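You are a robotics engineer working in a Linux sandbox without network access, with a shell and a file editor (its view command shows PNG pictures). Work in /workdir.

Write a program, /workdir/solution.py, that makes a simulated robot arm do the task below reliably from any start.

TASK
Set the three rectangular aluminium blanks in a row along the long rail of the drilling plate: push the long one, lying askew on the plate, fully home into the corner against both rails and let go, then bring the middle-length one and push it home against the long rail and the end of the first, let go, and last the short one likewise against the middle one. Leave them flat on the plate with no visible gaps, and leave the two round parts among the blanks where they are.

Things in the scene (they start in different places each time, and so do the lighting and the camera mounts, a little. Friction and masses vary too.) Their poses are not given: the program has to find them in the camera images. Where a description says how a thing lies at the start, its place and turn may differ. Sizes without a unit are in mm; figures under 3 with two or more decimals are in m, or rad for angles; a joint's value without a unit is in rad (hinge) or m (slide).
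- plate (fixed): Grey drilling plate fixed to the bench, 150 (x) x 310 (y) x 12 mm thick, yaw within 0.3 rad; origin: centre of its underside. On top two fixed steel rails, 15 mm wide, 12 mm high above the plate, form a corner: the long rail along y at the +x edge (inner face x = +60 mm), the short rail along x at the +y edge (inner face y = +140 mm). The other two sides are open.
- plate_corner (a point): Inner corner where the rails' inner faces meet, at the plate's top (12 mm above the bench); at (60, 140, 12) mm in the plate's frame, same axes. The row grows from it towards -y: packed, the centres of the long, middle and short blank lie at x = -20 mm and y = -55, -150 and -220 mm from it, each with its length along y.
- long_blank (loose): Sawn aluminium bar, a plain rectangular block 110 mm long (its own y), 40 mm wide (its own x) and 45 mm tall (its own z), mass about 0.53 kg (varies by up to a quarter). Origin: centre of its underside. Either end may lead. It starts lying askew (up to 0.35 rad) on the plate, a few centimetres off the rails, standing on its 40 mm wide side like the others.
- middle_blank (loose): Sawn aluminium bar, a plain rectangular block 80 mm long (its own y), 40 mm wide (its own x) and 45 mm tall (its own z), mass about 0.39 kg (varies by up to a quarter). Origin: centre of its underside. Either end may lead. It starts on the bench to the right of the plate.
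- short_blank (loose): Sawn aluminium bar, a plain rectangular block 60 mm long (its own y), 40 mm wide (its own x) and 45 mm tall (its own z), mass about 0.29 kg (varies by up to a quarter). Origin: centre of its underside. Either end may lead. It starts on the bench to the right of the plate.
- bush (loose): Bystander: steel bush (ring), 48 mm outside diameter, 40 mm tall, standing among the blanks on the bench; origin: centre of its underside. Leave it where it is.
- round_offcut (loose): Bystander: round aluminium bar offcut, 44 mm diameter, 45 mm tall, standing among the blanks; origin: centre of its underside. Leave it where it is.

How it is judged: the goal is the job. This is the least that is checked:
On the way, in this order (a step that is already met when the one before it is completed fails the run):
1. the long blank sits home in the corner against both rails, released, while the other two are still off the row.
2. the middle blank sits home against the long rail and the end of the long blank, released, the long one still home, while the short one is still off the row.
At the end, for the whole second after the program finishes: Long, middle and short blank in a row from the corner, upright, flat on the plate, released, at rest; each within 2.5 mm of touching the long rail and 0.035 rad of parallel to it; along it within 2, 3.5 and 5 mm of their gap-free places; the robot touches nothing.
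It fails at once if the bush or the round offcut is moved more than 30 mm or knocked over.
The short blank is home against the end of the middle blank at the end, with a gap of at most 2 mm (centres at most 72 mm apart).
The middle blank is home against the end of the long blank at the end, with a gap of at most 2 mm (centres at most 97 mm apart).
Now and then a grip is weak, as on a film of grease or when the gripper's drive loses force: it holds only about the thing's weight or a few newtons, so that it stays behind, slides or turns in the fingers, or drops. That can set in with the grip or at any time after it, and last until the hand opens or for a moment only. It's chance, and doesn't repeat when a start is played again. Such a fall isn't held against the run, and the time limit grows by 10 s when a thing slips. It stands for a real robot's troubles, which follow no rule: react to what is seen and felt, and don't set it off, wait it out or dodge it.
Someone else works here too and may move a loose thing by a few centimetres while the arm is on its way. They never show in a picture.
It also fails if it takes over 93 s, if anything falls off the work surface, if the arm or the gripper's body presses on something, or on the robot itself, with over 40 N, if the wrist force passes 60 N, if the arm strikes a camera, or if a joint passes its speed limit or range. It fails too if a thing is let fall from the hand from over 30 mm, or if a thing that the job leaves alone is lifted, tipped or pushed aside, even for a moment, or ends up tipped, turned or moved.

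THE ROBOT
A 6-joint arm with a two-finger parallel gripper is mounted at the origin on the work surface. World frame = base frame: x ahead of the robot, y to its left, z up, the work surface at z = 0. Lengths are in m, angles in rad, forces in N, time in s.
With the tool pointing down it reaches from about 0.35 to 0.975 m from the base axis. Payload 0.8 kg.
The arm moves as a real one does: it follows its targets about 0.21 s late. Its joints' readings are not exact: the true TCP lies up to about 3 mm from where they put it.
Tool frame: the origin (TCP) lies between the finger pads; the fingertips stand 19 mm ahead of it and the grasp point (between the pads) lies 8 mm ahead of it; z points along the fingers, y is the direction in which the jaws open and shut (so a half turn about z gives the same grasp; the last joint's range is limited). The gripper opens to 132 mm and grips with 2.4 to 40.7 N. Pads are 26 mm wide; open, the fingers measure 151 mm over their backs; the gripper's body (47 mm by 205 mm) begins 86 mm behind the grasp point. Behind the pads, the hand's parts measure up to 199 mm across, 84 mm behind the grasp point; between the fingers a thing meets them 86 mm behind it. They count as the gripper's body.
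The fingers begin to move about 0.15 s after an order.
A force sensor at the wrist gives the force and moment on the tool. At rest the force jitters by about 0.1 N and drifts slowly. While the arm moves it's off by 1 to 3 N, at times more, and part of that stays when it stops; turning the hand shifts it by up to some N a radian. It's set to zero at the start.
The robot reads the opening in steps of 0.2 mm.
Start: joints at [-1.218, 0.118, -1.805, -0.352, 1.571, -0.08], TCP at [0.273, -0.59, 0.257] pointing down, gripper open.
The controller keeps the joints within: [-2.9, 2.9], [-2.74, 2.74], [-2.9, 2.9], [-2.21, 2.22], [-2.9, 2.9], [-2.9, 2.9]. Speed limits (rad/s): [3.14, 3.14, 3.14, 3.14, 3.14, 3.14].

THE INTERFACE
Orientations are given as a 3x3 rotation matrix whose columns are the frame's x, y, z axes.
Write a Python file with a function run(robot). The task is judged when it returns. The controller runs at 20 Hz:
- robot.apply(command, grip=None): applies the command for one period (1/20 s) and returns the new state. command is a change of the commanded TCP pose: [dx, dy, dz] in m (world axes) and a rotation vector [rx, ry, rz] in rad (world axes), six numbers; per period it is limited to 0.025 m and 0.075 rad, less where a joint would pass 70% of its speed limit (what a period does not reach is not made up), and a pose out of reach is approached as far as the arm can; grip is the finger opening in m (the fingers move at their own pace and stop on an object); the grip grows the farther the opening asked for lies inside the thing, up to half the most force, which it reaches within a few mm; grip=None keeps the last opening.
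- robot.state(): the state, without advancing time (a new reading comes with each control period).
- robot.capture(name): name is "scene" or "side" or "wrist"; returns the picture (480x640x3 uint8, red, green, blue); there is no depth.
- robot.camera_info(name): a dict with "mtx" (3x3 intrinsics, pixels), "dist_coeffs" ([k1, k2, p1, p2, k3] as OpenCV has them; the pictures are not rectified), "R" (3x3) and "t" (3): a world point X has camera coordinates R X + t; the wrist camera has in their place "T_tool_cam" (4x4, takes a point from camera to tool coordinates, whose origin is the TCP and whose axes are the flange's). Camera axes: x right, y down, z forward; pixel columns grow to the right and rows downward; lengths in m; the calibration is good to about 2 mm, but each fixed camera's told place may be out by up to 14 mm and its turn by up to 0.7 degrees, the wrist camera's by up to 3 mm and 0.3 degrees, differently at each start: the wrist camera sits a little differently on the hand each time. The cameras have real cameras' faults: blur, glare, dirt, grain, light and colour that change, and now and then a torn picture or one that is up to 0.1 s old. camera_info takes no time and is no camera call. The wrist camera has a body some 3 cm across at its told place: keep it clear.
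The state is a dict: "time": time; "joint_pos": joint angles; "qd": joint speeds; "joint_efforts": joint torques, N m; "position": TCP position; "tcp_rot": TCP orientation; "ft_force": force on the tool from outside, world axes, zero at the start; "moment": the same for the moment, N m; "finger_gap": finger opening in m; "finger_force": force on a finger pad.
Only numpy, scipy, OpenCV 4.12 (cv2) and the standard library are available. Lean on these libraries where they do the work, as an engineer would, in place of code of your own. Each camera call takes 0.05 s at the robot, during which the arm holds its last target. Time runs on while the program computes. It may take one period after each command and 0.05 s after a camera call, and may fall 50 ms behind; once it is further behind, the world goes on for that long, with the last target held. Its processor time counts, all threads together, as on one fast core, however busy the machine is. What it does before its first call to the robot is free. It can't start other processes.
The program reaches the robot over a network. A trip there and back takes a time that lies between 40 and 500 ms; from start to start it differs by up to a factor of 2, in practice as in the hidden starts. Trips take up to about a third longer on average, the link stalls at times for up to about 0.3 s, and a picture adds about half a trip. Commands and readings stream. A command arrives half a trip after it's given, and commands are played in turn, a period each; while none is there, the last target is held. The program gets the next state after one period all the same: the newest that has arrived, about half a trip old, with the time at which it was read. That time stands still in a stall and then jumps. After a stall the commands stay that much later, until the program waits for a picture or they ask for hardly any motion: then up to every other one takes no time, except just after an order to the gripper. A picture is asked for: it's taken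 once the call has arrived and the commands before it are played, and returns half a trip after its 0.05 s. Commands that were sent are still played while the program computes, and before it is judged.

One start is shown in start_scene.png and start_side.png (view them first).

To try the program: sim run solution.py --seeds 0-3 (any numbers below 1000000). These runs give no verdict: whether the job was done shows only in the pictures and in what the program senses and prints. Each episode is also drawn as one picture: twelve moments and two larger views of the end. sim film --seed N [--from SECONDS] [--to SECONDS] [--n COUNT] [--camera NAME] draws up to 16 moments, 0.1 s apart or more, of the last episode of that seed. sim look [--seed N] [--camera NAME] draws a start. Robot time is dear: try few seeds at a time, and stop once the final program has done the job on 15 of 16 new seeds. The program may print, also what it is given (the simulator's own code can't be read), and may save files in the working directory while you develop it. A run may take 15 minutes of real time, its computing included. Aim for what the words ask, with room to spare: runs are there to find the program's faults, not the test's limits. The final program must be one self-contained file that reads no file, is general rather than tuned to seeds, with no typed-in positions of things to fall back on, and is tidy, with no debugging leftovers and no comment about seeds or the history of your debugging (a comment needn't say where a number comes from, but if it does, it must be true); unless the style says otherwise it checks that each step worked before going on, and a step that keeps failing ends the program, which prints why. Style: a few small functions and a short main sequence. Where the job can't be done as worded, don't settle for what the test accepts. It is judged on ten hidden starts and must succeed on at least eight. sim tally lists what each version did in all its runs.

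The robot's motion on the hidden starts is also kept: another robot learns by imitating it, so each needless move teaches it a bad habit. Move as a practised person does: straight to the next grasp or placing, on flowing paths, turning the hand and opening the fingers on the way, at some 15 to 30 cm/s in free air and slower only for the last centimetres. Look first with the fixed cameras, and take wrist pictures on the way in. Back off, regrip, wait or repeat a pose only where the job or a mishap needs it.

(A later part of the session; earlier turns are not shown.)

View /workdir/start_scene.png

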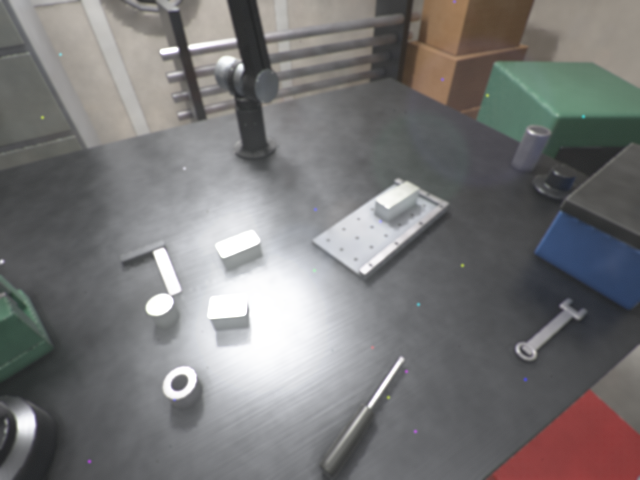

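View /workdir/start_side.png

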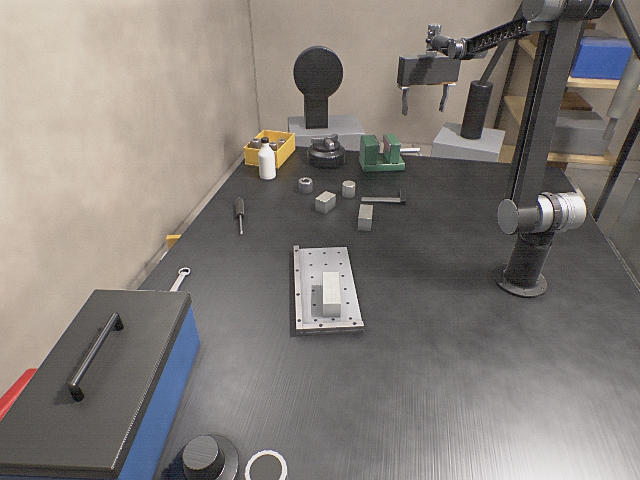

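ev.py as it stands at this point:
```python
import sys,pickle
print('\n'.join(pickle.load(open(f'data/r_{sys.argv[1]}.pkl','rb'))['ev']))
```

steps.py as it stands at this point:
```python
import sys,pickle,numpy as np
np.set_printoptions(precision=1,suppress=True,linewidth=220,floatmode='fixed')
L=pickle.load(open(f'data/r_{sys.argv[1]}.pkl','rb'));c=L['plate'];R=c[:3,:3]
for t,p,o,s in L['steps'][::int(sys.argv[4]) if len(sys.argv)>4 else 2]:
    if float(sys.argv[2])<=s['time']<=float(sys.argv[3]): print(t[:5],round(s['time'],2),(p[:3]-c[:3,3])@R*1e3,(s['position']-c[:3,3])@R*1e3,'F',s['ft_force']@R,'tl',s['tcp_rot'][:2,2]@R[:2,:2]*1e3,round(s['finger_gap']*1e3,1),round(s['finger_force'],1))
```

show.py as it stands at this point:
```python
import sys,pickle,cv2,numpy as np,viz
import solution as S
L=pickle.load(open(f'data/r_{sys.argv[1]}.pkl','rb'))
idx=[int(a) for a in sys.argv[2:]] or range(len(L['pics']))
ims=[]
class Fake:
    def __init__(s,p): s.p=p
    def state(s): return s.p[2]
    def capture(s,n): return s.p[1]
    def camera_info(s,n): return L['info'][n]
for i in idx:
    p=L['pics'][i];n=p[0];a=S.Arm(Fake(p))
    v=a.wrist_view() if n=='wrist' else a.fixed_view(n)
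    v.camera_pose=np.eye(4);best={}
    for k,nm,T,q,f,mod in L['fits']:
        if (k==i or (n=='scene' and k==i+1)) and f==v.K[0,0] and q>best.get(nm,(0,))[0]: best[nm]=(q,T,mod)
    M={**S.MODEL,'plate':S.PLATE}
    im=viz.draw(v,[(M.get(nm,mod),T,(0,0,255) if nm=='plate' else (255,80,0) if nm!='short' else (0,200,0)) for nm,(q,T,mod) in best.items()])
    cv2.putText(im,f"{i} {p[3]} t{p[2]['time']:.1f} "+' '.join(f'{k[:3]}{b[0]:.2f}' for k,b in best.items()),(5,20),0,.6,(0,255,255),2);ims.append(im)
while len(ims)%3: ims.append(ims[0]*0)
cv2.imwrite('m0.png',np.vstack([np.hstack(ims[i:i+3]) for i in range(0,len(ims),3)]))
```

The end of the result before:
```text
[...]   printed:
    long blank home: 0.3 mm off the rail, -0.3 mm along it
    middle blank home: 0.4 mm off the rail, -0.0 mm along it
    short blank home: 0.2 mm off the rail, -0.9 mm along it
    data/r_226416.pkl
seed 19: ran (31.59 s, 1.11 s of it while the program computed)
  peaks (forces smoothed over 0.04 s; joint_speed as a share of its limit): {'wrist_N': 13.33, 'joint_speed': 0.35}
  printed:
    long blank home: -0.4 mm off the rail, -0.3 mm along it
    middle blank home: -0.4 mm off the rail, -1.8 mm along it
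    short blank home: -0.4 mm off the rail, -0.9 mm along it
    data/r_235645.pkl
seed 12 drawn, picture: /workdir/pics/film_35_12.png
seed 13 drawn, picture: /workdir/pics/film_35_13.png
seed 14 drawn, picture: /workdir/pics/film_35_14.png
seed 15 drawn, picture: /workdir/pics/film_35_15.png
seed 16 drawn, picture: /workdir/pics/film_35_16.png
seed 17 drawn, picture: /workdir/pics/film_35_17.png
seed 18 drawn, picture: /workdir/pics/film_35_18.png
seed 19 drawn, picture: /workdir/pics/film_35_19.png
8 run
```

```bash
cd /workdir; python3 ev.py 266884 | head -24; python3 steps.py 266884 6.3 10; python3 show.py 266884 2 3 4 5 6 7; echo; python3 ev.py 280878; python3 ev.py 226848 | grep -E "held|push"; python3 - <<'E'
import pickle,numpy as np
for f in('226848','280878','266884'):
  L=pickle.load(open(f'data/r_{f}.pkl','rb'))
  print(f,[(t[:4],round(s['time'],1)) for t,p,o,s in L['steps'] if np.linalg.norm(s['ft_force'])>25][::3])
E
```

View /workdir/m0.png

```text
  0.0-  0.6 survey [] -> True 
  4.4-  4.7 see ['long'] -> False xyz [610.5 202.   12. ] R2 [-0.  0.  1.] off [40.6 29.5 12.1]
  6.1-  6.3 see ['long'] -> True xyz [597.9 145.5  14.6] R2 [ 0.001 -0.002  1.   ] off [ 46.8  90.7 251.4]
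  0.6-  6.3 find ['long'] -> None 
  6.3-  8.8 grasp ['long'] -> xyz [-0.4  0.  41.5] R2 [ 0.  0. -1.] 
  8.8-  9.0 see_held ['long'] -> xyz [12.7 -0.9 41.7] R2 [ 0.    -0.001 -1.   ] 
  9.0- 10.8 push_home ['long'] -> None 
 10.8- 12.1 let_go [] -> None 
 12.1- 12.3 see ['long'] -> True xyz [646.3 177.6  15.2] R2 [0.    0.005 1.   ] off [ 2.  50.9  8.4]
 12.3- 14.0 grasp ['long'] -> xyz [ 0.5  0.  41.7] R2 [ 0.  0. -1.] 
 14.0- 14.1 see_held ['long'] -> xyz [ 1.2 -0.6 41.7] R2 [-0.002  0.    -1.   ] 
 14.1- 14.9 push_home ['long'] -> None 
 14.9- 16.2 let_go [] -> None 
 16.2- 16.4 see ['long'] -> True xyz [647.7 177.7  15. ] R2 [-0.001 -0.     1.   ] off [ 0.7 50.1 -5.2]
 16.4- 18.0 grasp ['long'] -> xyz [-0.   0.  41.7] R2 [ 0.  0. -1.] 
 18.0- 18.1 see_held ['long'] -> xyz [ 0.5 -0.9 41.8] R2 [-0.003 -0.    -1.   ] 
 18.1- 18.8 push_home ['long'] -> None 
 18.8- 20.1 let_go [] -> None 
 20.1- 20.4 see ['long'] -> True xyz [648.2 177.9  14.8] R2 [-0.001 -0.     1.   ] off [ 0.4 50.1 -6.5]
 20.4- 21.9 grasp ['long'] -> xyz [ 0.4  0.  41.7] R2 [ 0.  0. -1.] 
 21.9- 22.1 see_held ['long'] -> xyz [ 1.1 -1.  41.9] R2 [-0.001 -0.001 -1.   ] 
 22.1- 22.9 push_home ['long'] -> None 
 22.9- 24.2 let_go [] -> None 
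 24.2- 24.4 see ['long'] -> True xyz [648.3 178.8  14.9] R2 [-0.001 -0.002  1.   ] off [ 0.2 50.1 -5.6]
grasp 6.4 [ -0.3  55.0 248.7] [ -0.1  54.1 250.3] F [-1.3 -0.2  0.3] tl [ 0.0 -1.0] 80.0 0.0
grasp 6.5 [ -0.6  52.1 241.6] [ -0.4  54.8 250.4] F [-0.7 -0.2 -0.3] tl [-0.1 -0.5] 80.0 0.0
grasp 6.6 [ -1.3  47.0 228.8] [  0.1  54.8 250.5] F [-1.3 -0.8 -0.4] tl [ 2.2 -0.1] 80.0 0.0
grasp 6.7 [ -2.0  41.2 214.5] [  2.3  55.7 251.6] F [-0.8 -0.1  1.0] tl [16.1  5.7] 80.0 0.0
grasp 6.8 [ -2.7  35.5 200.3] [ -0.5  53.9 241.3] F [-0.3 -0.7 -0.1] tl [14.0  5.5] 80.0 0.0
grasp 6.89 [ -3.5  29.7 186.0] [ -4.0  51.6 226.1] F [-0.8 -0.3 -0.2] tl [6.7 4.4] 80.0 0.0
grasp 6.99 [ -4.2  24.0 171.8] [ -4.0  43.1 210.7] F [0.3 0.2 0.1] tl [ 6.1 -3.2] 80.0 0.0
grasp 7.1 [ -4.9  18.2 157.6] [ -3.7  35.7 195.5] F [-0.8  0.5 -0.6] tl [2.3 8.4] 80.0 0.0
grasp 7.2 [ -5.7  12.5 143.3] [ -2.8  25.6 181.3] F [-1.0 -1.3 -0.0] tl [ 6.2 -4.9] 80.0 0.0
grasp 7.3 [ -6.4   6.8 129.1] [ -3.3  20.1 167.1] F [-0.8 -0.6  0.5] tl [3.6 3.7] 80.0 0.0
grasp 7.4 [ -7.0   1.6 114.8] [ -3.6  13.3 152.9] F [-0.2 -0.9  0.6] tl [ 5.0 -0.5] 80.0 0.0
grasp 7.5 [ -7.4  -1.3 100.1] [ -4.1   7.5 138.7] F [-1.7 -0.9  0.3] tl [ 5.3 -1.5] 80.0 0.0
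grasp 7.6 [-7.5 -1.9 86.1] [ -4.5   2.5 124.4] F [-1.3 -1.2  1.1] tl [ 5.6 -1.8] 80.0 0.0
grasp 7.7 [-7.5 -1.9 75.5] [ -4.7  -1.4 110.0] F [ 0.8 -0.9 -0.7] tl [ 5.7 -2.9] 80.0 0.0
grasp 7.8 [-7.5 -1.9 68.3] [-5.2 -3.0 96.3] F [-1.5 -0.7 -0.5] tl [ 4.8 -2.9] 80.0 0.0
grasp 7.9 [-7.5 -1.9 62.1] [-5.5 -3.8 84.7] F [-0.3 -0.0 -0.5] tl [ 4.6 -3.7] 80.0 0.0
grasp 8.0 [-7.5 -1.8 56.5] [-6.3 -3.1 75.1] F [-0.6 -0.2 -0.0] tl [ 2.6 -0.6] 80.0 0.0
grasp 8.1 [-7.5 -1.8 53.3] [-6.7 -3.0 67.2] F [-0.4 -0.4 -1.4] tl [1.7 0.2] 80.0 0.0
grasp 8.19 [-7.5 -1.8 52.7] [-7.1 -3.1 61.3] F [-0.0 -0.8  0.6] tl [0.7 0.0] 80.0 0.0
grasp 8.3 [-7.5 -1.8 52.7] [-7.3 -3.2 56.7] F [-0.6 -0.4  0.2] tl [ 0.0 -0.2] 80.0 0.0
grasp 8.4 [-7.5 -1.8 52.7] [-7.3 -3.1 54.9] F [-1.1 -0.2  0.4] tl [0.4 0.2] 80.0 0.0
grasp 8.5 [-7.5 -1.8 52.7] [-7.2 -3.1 54.1] F [-1.2  0.0 -0.1] tl [0.6 0.2] 80.0 0.0
grasp 8.6 [-7.5 -1.8 52.7] [-7.3 -3.0 53.7] F [-1.1 -0.1  0.4] tl [ 0.7 -0.3] 74.3 0.0
grasp 8.7 [-7.5 -1.8 52.7] [-7.5 -2.6 53.5] F [-1.1 -0.1  0.1] tl [ 0.6 -0.3] 55.9 0.0
grasp 8.8 [-7.5 -1.8 52.7] [-7.8 -2.3 53.2] F [-4.2 -0.7  9.9] tl [ 0.8 -0.2] 40.0 20.3
push_ 9.01 [-7.5 -1.7 52.7] [-8.0 -2.2 53.2] F [-0.5  0.0  0.4] tl [ 0.2 -0.8] 40.0 20.3
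push_ 9.12 [-6.7 -0.0 52.8] [-8.0 -2.2 53.2] F [-0.5 -0.1  0.0] tl [-0.2 -1.1] 40.0 20.3
push_ 9.22 [-4.7  4.6 52.8] [-7.9 -2.1 53.2] F [-1.5 -0.5  2.2] tl [ 0.4 -1.8] 40.0 20.3
push_ 9.32 [-2.0 10.9 52.9] [-7.2 -1.3 53.2] F [-1.4 -1.7  4.7] tl [ 2.5 -3.1] 40.0 20.3
push_ 9.42 [ 0.7 17.3 53.0] [-5.7  1.6 53.1] F [-1.0 -1.3  5.1] tl [ 4.0 -4.7] 40.0 20.3
push_ 9.52 [ 3.5 23.7 53.1] [-3.6  6.7 53.1] F [-1.5 -2.0  4.6] tl [ 3.8 -4.3] 40.0 20.3
push_ 9.62 [ 6.2 30.1 53.2] [-1.2 12.5 53.1] F [-1.4 -1.7  4.9] tl [ 3.6 -4.3] 40.0 20.3
push_ 9.72 [ 9.0 36.4 53.3] [ 1.4 18.7 53.1] F [-1.9 -1.6  4.6] tl [ 3.4 -4.1] 40.0 20.3
push_ 9.82 [11.7 42.8 53.4] [ 4.1 25.1 53.2] F [-0.8 -2.8  4.8] tl [ 2.6 -3.8] 40.0 20.3
push_ 9.92 [14.5 49.2 53.5] [ 6.9 31.9 53.2] F [-0.5 -1.6  4.8] tl [ 1.6 -3.3] 40.0 20.3

  0.0-  0.6 survey [] -> True 
  4.3-  4.5 see ['long'] -> True xyz [553.8 140.3  15. ] R2 [-0.002 -0.002  1.   ] off [  45.7   45.7 -101.6]
  0.6-  4.5 find ['long'] -> None 
  4.5-  6.1 grasp ['long'] -> xyz [ 1.5  0.  41.3] R2 [ 0.  0. -1.] 
  6.1-  6.3 see_held ['long'] -> xyz [ 1.5 -3.5 41.5] R2 [-0.002 -0.002 -1.   ] 
  6.3-  8.6 push_home ['long'] -> None 
  8.6- 10.0 let_go [] -> None 
 10.0- 10.3 see ['long'] -> True xyz [610.6 168.1  15. ] R2 [-0.001  0.     1.   ] off [-0.2  1.2  3.3]
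 10.3- 11.9 grasp ['long'] -> xyz [ 2.   0.  39.5] R2 [ 0.  0. -1.] 
 11.9- 12.0 see_held ['long'] -> xyz [-1.  -3.3 39.6] R2 [-0.004 -0.    -1.   ] 
 12.0- 13.7 push_home ['long'] -> None 
 13.7- 14.9 let_go [] -> None 
 14.9- 15.1 see ['long'] -> True xyz [610.  172.2  15.4] R2 [-0.004 -0.002  1.   ] off [-0.4 -0.1  3.6]
 17.9- 18.1 see ['middle'] -> True xyz [ 422.6 -349.7    1.2] R2 [ 0. -0.  1.] off [ 37.3 458.2 608.3]
 15.1- 18.1 find ['middle'] -> None 
 18.1- 19.8 grasp ['middle'] -> xyz [-0.8  0.  41.7] R2 [ 0.  0. -1.] 
 19.8- 22.7 carry ['middle'] -> True 
 22.7- 22.9 see_held ['middle'] -> xyz [-1.2 -3.5 41.7] R2 [-0.001 -0.001 -1.   ] 
 22.9- 24.4 push_home ['middle'] -> None 
 24.4- 25.6 let_go [] -> None 
 25.6- 25.8 see ['middle'] -> True xyz [583.9  79.7  15.1] R2 [-0.001  0.     1.   ] off [-0.3 -0.5  3. ]
 27.9- 28.2 see ['short'] -> True xyz [ 6.106e+02 -2.762e+02  6.000e-01] R2 [ 0. -0.  1.] off [-123.9  264.3  936.7]
 25.8- 28.2 find ['short'] -> None 
 28.2- 29.8 grasp ['short'] -> xyz [-0.7  0.  41.7] R2 [ 0.  0. -1.] 
 29.8- 32.2 carry ['short'] -> True 
 32.2- 32.4 see_held ['short'] -> xyz [-0.5 -3.6 41.5] R2 [-0.    -0.001 -1.   ] 
 32.4- 34.0 push_home ['short'] -> None 
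 34.0- 35.2 let_go [] -> None 
 35.2- 35.4 see ['short'] -> True xyz [565.   12.7  14.7] R2 [-0.  0.  1.] off [-0.1 -1.   2.7]
  6.7-  6.8 see_held ['long'] -> xyz [-0.5  1.5 41.8] R2 [ 0.001  0.002 -1.   ] 
  6.8-  8.9 push_home ['long'] -> None 
 18.0- 18.2 see_held ['middle'] -> xyz [ 0.1  0.7 41.8] R2 [-0.002 -0.001 -1.   ] 
 18.2- 19.9 push_home ['middle'] -> None 
 28.3- 28.5 see_held ['short'] -> xyz [-0.7  1.1 41.9] R2 [-0.001  0.001 -1.   ] 
 28.5- 30.1 push_home ['short'] -> None 
226848 [('let_', 8.9), ('let_', 9.1), ('let_', 9.2)]
280878 [('let_', 8.7), ('let_', 8.9), ('let_', 9.0), ('push', 13.5), ('push', 13.7), ('let_', 13.8), ('let_', 14.0)]
266884 [('push', 10.8), ('let_', 10.9), ('let_', 11.1), ('let_', 15.0), ('let_', 15.1), ('let_', 18.9), ('let_', 19.0), ('let_', 19.2), ('let_', 22.9), ('let_', 23.1), ('let_', 23.2), ('let_', 26.9), ('let_', 27.1), ('push', 30.8), ('let_', 31.0), ('let_', 31.1)]
```

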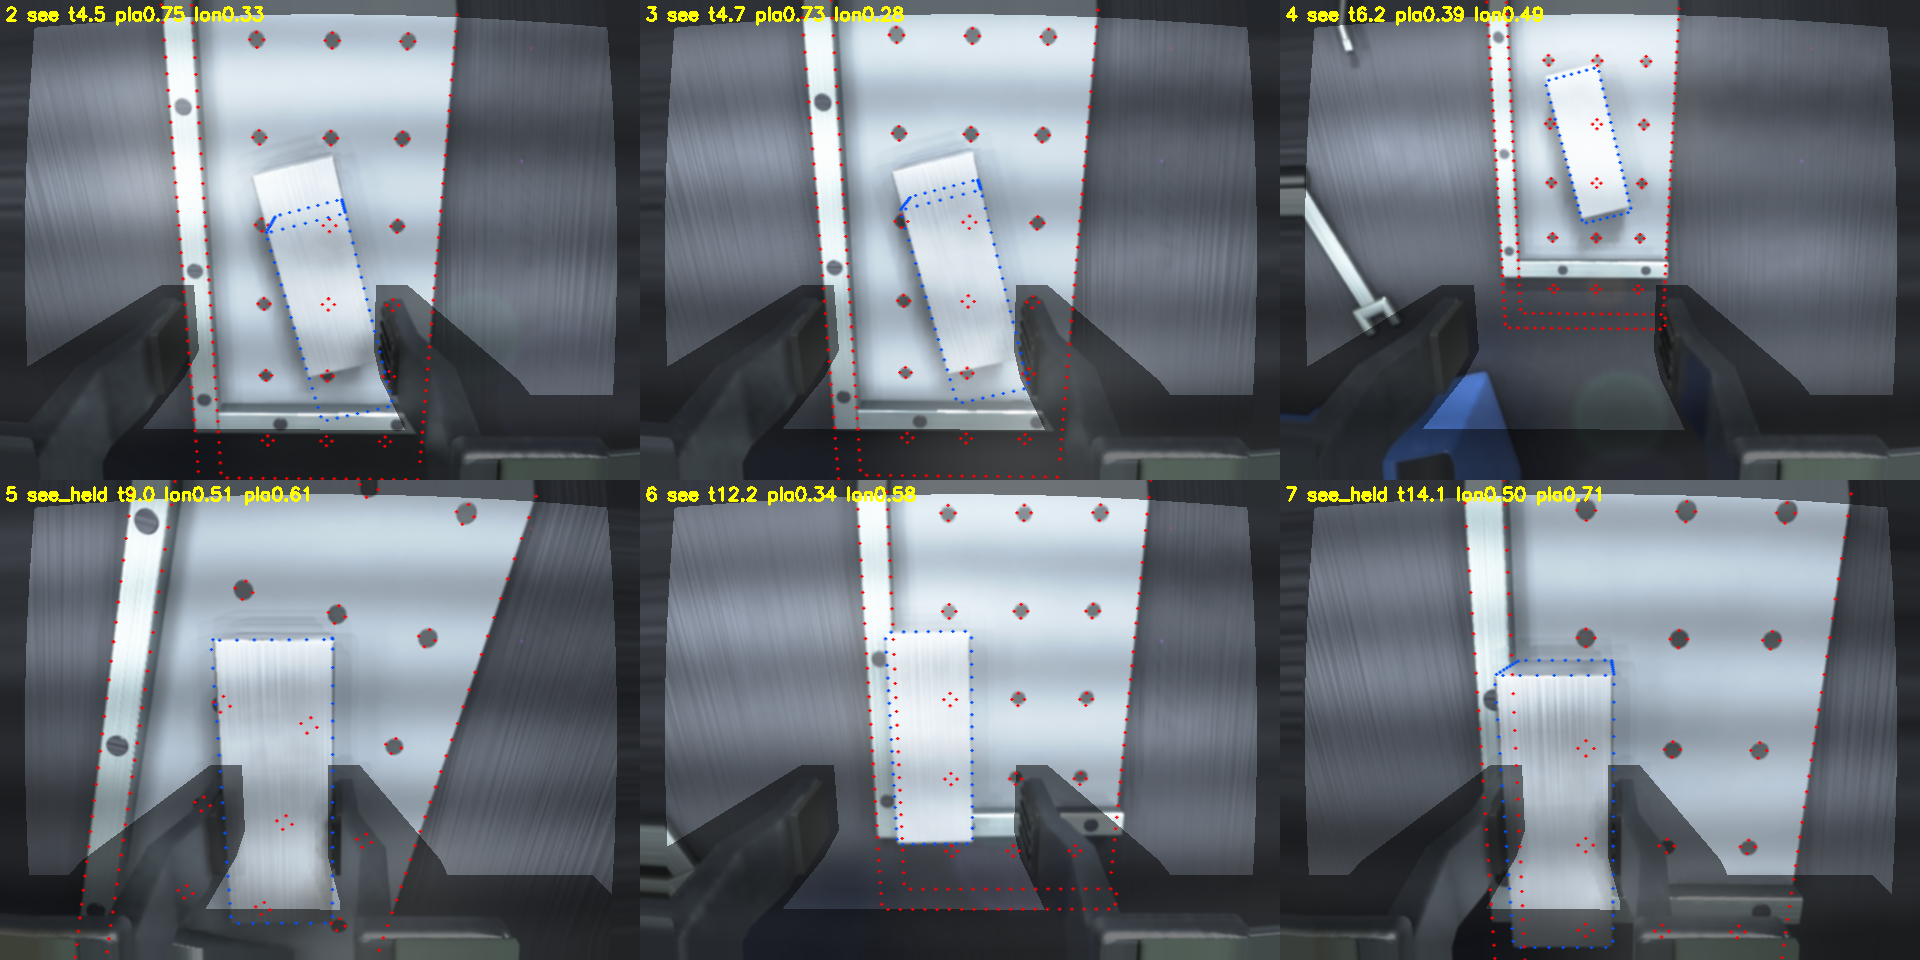

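```bash
cd /workdir; python3 steps.py 226848 7.5 9.3; echo; python3 steps.py 280878 7.2 9.2;  echo; python3 steps.py 280878 12.3 14.1; python3 show.py 280878 2 3 4; python3 - <<'E'
import glob,pickle,numpy as np,solution as S
for f in sorted(glob.glob('data/r_*.pkl')):
    L=pickle.load(open(f,'rb'));o=f[7:13]
    for n in ('scene','side'):
        i=L['info'][n];T=np.eye(4);T[:3,:3]=i['R'];T[:3,3]=i['t']
        c=[(q,np.linalg.inv(T)@M) for k,nm,M,q,ff,_ in L['fits'] if k==1 and ff==i['mtx'][0,0] and nm=='plate']
        q,M=max(c,key=lambda x:x[0]);o+=f"  {n} {((M-L['plate'])[:2,3]*1e3).round()} q{q:.2f}"
    print(o)
E
```

View /workdir/m0.png

```text
push_ 7.52 [15.6 80.8 55.3] [-7.7 71.7 55.0] F [-1.6 -0.1  7.7] tl [2.8 0.2] 40.0 20.3
push_ 7.62 [21.8 83.1 55.5] [-2.0 73.8 55.0] F [-2.0 -0.7  7.1] tl [ 2.4 -0.0] 40.0 20.3
push_ 7.72 [28.0 85.4 55.8] [ 4.0 75.9 55.1] F [-1.2  0.5  6.9] tl [ 2.0 -0.2] 40.0 20.3
push_ 7.82 [33.6 87.5 56.0] [10.0 78.2 55.1] F [-1.2  1.0  6.4] tl [ 1.6 -0.3] 40.0 20.3
push_ 7.92 [36.7 88.7 56.1] [16.0 80.4 55.1] F [-0.4 -0.2  6.4] tl [ 1.1 -0.4] 40.0 20.3
push_ 8.02 [37.4 88.9 56.1] [22.1 82.7 55.2] F [-0.8 -0.3  5.9] tl [ 0.7 -0.4] 40.0 20.3
push_ 8.12 [37.4 91.3 56.1] [27.5 84.7 55.2] F [-1.8 -0.2  5.4] tl [ 0.3 -0.3] 40.0 20.3
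push_ 8.22 [37.4 93.7 56.1] [31.3 86.1 55.2] F [-1.3  0.2  5.2] tl [ 0.1 -0.2] 40.0 20.3
push_ 8.32 [38.8 95.2 56.1] [33.5 87.0 55.2] F [-1.0  0.4  5.8] tl [ 0.0 -0.6] 40.0 20.3
push_ 8.42 [40.2 96.7 56.1] [35.0 87.7 55.2] F [-1.1  0.2  5.7] tl [-0.1 -0.6] 40.0 20.3
push_ 8.52 [41.6 98.2 56.1] [36.3 88.3 55.2] F [-1.4  0.1  5.7] tl [ 0.1 -0.6] 40.0 20.3
push_ 8.62 [43.0 99.7 56.1] [37.7 89.0 55.2] F [-1.6 -0.4  5.9] tl [ 0.6 -0.1] 40.0 20.3
push_ 8.71 [ 44.4 101.2  56.1] [39.3 89.2 55.2] F [-2.6 -1.1  7.3] tl [1.0 1.0] 40.0 20.2
push_ 8.82 [ 44.8 101.9  56.1] [40.0 89.4 55.2] F [-9.0 -4.7 13.7] tl [-1.0  0.9] 40.0 20.2
let_g 8.92 [43.0 96.9 55.7] [40.1 89.4 55.1] F [-15.7  -7.9  19.8] tl [-2.1 -2.5] 40.0 20.3
let_g 9.02 [41.1 92.1 55.3] [40.2 89.3 55.0] F [-19.9 -10.2  25.3] tl [-5.4 -0.9] 40.0 20.3
let_g 9.12 [40.7 91.0 55.3] [40.2 89.3 54.9] F [-21.9 -11.2  27.2] tl [-5.8 -1.4] 40.0 20.3
let_g 9.22 [40.7 91.0 55.5] [40.2 89.3 54.9] F [-21.1 -10.6  26.5] tl [-6.2 -1.5] 40.0 20.4

push_ 7.28 [27.4 81.5 54.8] [ 8.9 49.9 53.6] F [-1.2 -2.3  6.7] tl [ 2.9 -3.5] 40.0 20.3
push_ 7.38 [30.5 85.3 54.9] [13.7 53.2 53.6] F [-0.8 -2.1  6.3] tl [ 2.5 -3.6] 40.0 20.3
push_ 7.47 [31.6 86.7 55.0] [18.7 56.5 53.6] F [-1.4 -1.5  6.1] tl [ 2.1 -3.7] 40.0 20.3
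push_ 7.58 [31.7 88.0 55.0] [23.6 60.2 53.6] F [-0.8 -2.2  4.3] tl [ 3.3 -7.0] 40.0 20.3
push_ 7.67 [31.7 90.4 55.0] [27.5 65.8 53.6] F [-0.8 -3.1  4.4] tl [ 3.0 -8.9] 40.0 20.3
push_ 7.78 [31.7 92.8 55.0] [29.9 72.6 53.6] F [ 0.6 -2.1  2.7] tl [ 2.2 -9.0] 40.0 20.3
push_ 7.88 [31.6 95.2 55.0] [30.9 78.0 53.6] F [ 1.4 -2.1  1.4] tl [ 2.0 -9.6] 40.0 20.3
push_ 7.97 [31.6 97.6 55.0] [31.1 81.9 53.6] F [-0.1 -1.7  0.4] tl [ 1.5 -9.5] 40.0 20.3
push_ 8.07 [32.3 99.5 55.0] [30.6 85.8 53.6] F [ 0.3 -1.4  0.6] tl [ 0.4 -8.3] 40.0 20.3
push_ 8.18 [ 33.7 101.0  55.0] [30.6 87.5 53.7] F [-1.4 -3.9  3.0] tl [  1.2 -12.6] 40.0 20.3
push_ 8.28 [ 35.1 101.8  55.0] [31.6 87.4 53.6] F [-2.2 -6.6  4.4] tl [  3.7 -19.9] 40.0 20.3
push_ 8.38 [ 36.5 101.8  55.0] [32.4 87.5 53.6] F [-3.2 -8.5  5.4] tl [  5.3 -25.9] 40.0 20.3
push_ 8.47 [ 37.9 101.8  55.0] [33.6 87.6 53.6] F [-2.9 -9.5  6.8] tl [  7.2 -30.0] 40.0 20.4
push_ 8.57 [ 38.3 101.8  55.0] [34.9 87.8 53.6] F [ -4.8 -10.5   8.1] tl [  8.0 -31.8] 40.0 20.4
let_g 8.68 [36.2 92.8 54.1] [35.4 87.9 53.5] F [-10.1 -13.3  14.2] tl [  7.2 -33.7] 40.0 20.4
let_g 8.78 [35.4 89.6 53.7] [35.4 88.0 53.5] F [-15.3 -15.9  19.0] tl [  6.0 -35.6] 40.0 20.4
let_g 8.88 [35.4 89.6 53.7] [35.5 88.0 53.4] F [-18.8 -17.2  23.4] tl [  4.6 -37.0] 40.0 20.3
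let_g 8.97 [35.4 89.6 55.3] [35.5 88.0 53.4] F [-18.7 -16.9  22.0] tl [  4.0 -37.5] 40.0 20.3
let_g 9.07 [35.3 89.3 63.3] [35.5 88.0 53.4] F [-17.7 -15.6  21.1] tl [  4.3 -38.8] 40.0 20.3
let_g 9.18 [35.2 88.9 77.7] [35.7 89.7 53.3] F [-4.5 -6.3  4.3] tl [  5.1 -31.9] 40.7 2.4

push_ 12.32 [32.2 84.1 52.1] [35.6 84.6 51.9] F [-10.1  -6.5  14.4] tl [-11.6   8.0] 40.0 20.1
push_ 12.43 [31.6 84.2 52.0] [35.5 84.6 51.9] F [-4.5 -3.4 11.5] tl [-8.8 11.8] 40.0 20.1
push_ 12.52 [32.0 85.7 52.0] [35.3 84.6 52.0] F [-1.4 -2.3  7.2] tl [-4.8 11.8] 40.0 20.1
push_ 12.62 [32.4 87.2 52.0] [35.2 84.6 52.0] F [-1.0 -1.8  7.3] tl [-3.2 13.1] 40.0 20.1
push_ 12.72 [32.8 88.7 52.0] [35.2 84.6 52.0] F [-1.3 -2.4  7.7] tl [-2.7 13.3] 40.0 20.1
push_ 12.82 [33.2 90.2 52.0] [35.2 84.6 52.0] F [-1.8 -2.6  7.8] tl [-3.0 14.8] 40.0 20.1
push_ 12.93 [33.6 91.7 52.0] [35.3 84.6 52.0] F [-2.5 -3.4  8.2] tl [-3.1 15.8] 40.0 20.1
push_ 13.03 [34.0 93.2 52.0] [35.2 84.6 52.0] F [-3.5 -3.5  9.2] tl [-1.8 14.3] 40.0 20.1
push_ 13.12 [34.4 94.7 52.0] [35.2 84.6 52.0] F [-4.2 -4.3  9.4] tl [-1.2 14.1] 40.0 20.1
push_ 13.22 [34.8 96.2 52.0] [35.3 84.6 51.9] F [-4.2 -4.3 10.1] tl [-2.3 17.3] 40.0 20.1
push_ 13.32 [35.2 97.7 52.0] [35.5 84.6 51.8] F [-6.3 -5.9 11.6] tl [-2.9 19.6] 40.0 20.2
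push_ 13.43 [35.6 99.2 52.0] [35.5 84.7 51.7] F [-9.5 -8.0 16.1] tl [-2.0 18.7] 40.0 20.2
push_ 13.53 [ 36.0 100.7  52.0] [35.5 84.7 51.7] F [-12.6 -10.3  20.6] tl [-1.5 18.2] 40.0 20.2
push_ 13.62 [ 36.4 101.5  52.0] [35.5 84.7 51.6] F [-15.6 -12.5  24.0] tl [-1.2 17.7] 40.0 20.2
let_g 13.72 [36.1 94.8 51.9] [35.5 84.7 51.6] F [-18.9 -14.7  27.7] tl [-1.4 17.0] 40.0 20.2
let_g 13.82 [35.7 88.3 51.7] [35.5 84.7 51.6] F [-19.6 -15.5  27.9] tl [-1.5 17.0] 40.0 20.2
let_g 13.93 [35.6 86.9 51.7] [35.5 84.7 51.6] F [-19.1 -13.1  25.8] tl [-2.1 18.7] 40.0 20.3
let_g 14.03 [35.6 86.9 52.0] [35.6 84.8 51.6] F [-7.3 -5.5  4.6] tl [-2.0 19.4] 40.3 3.4
204059  scene [13. -4.] q0.45  side [ -9. -14.] q0.66
206613  scene [ -7. -10.] q0.57  side [16. -6.] q0.69
214738  scene [ 6. -9.] q0.35  side [3. 8.] q0.66
222307  scene [-5.  4.] q0.50  side [10. 16.] q0.59
226416  scene [ 9. -0.] q0.45  side [-7. 19.] q0.46
226848  scene [-4.  6.] q0.37  side [-5.  4.] q0.73
233764  scene [ 4. -1.] q0.40  side [1. 1.] q0.49
235645  scene [-13.   8.] q0.37  side [11.  6.] q0.69
237252  scene [-15.   7.] q0.38  side [-6. 10.] q0.43
238774  scene [-9.  3.] q0.15  side [-10.  26.] q0.44
250859  scene [2. 6.] q0.27  side [-6. -5.] q0.36
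253502  scene [-1. -0.] q0.19  side [-3.  6.] q0.56
261328  scene [-10.   8.] q0.47  side [1. 9.] q0.70
262785  scene [-9.  8.] q0.33  side [8. 2.] q0.73
264430  scene [-9.  6.] q0.23  side [-5. 46.] q0.40
265868  scene [-2.  6.] q0.56  side [-1.  6.] q0.59
266884  scene [  3. -50.] q0.45  side [  5. -64.] q0.65
274041  scene [ 3. -4.] q0.41  side [-8.  3.] q0.62
280878  scene [-4. -2.] q0.56  side [-13.  15.] q0.60
286152  scene [-1. 13.] q0.22  side [-6. 36.] q0.46
```

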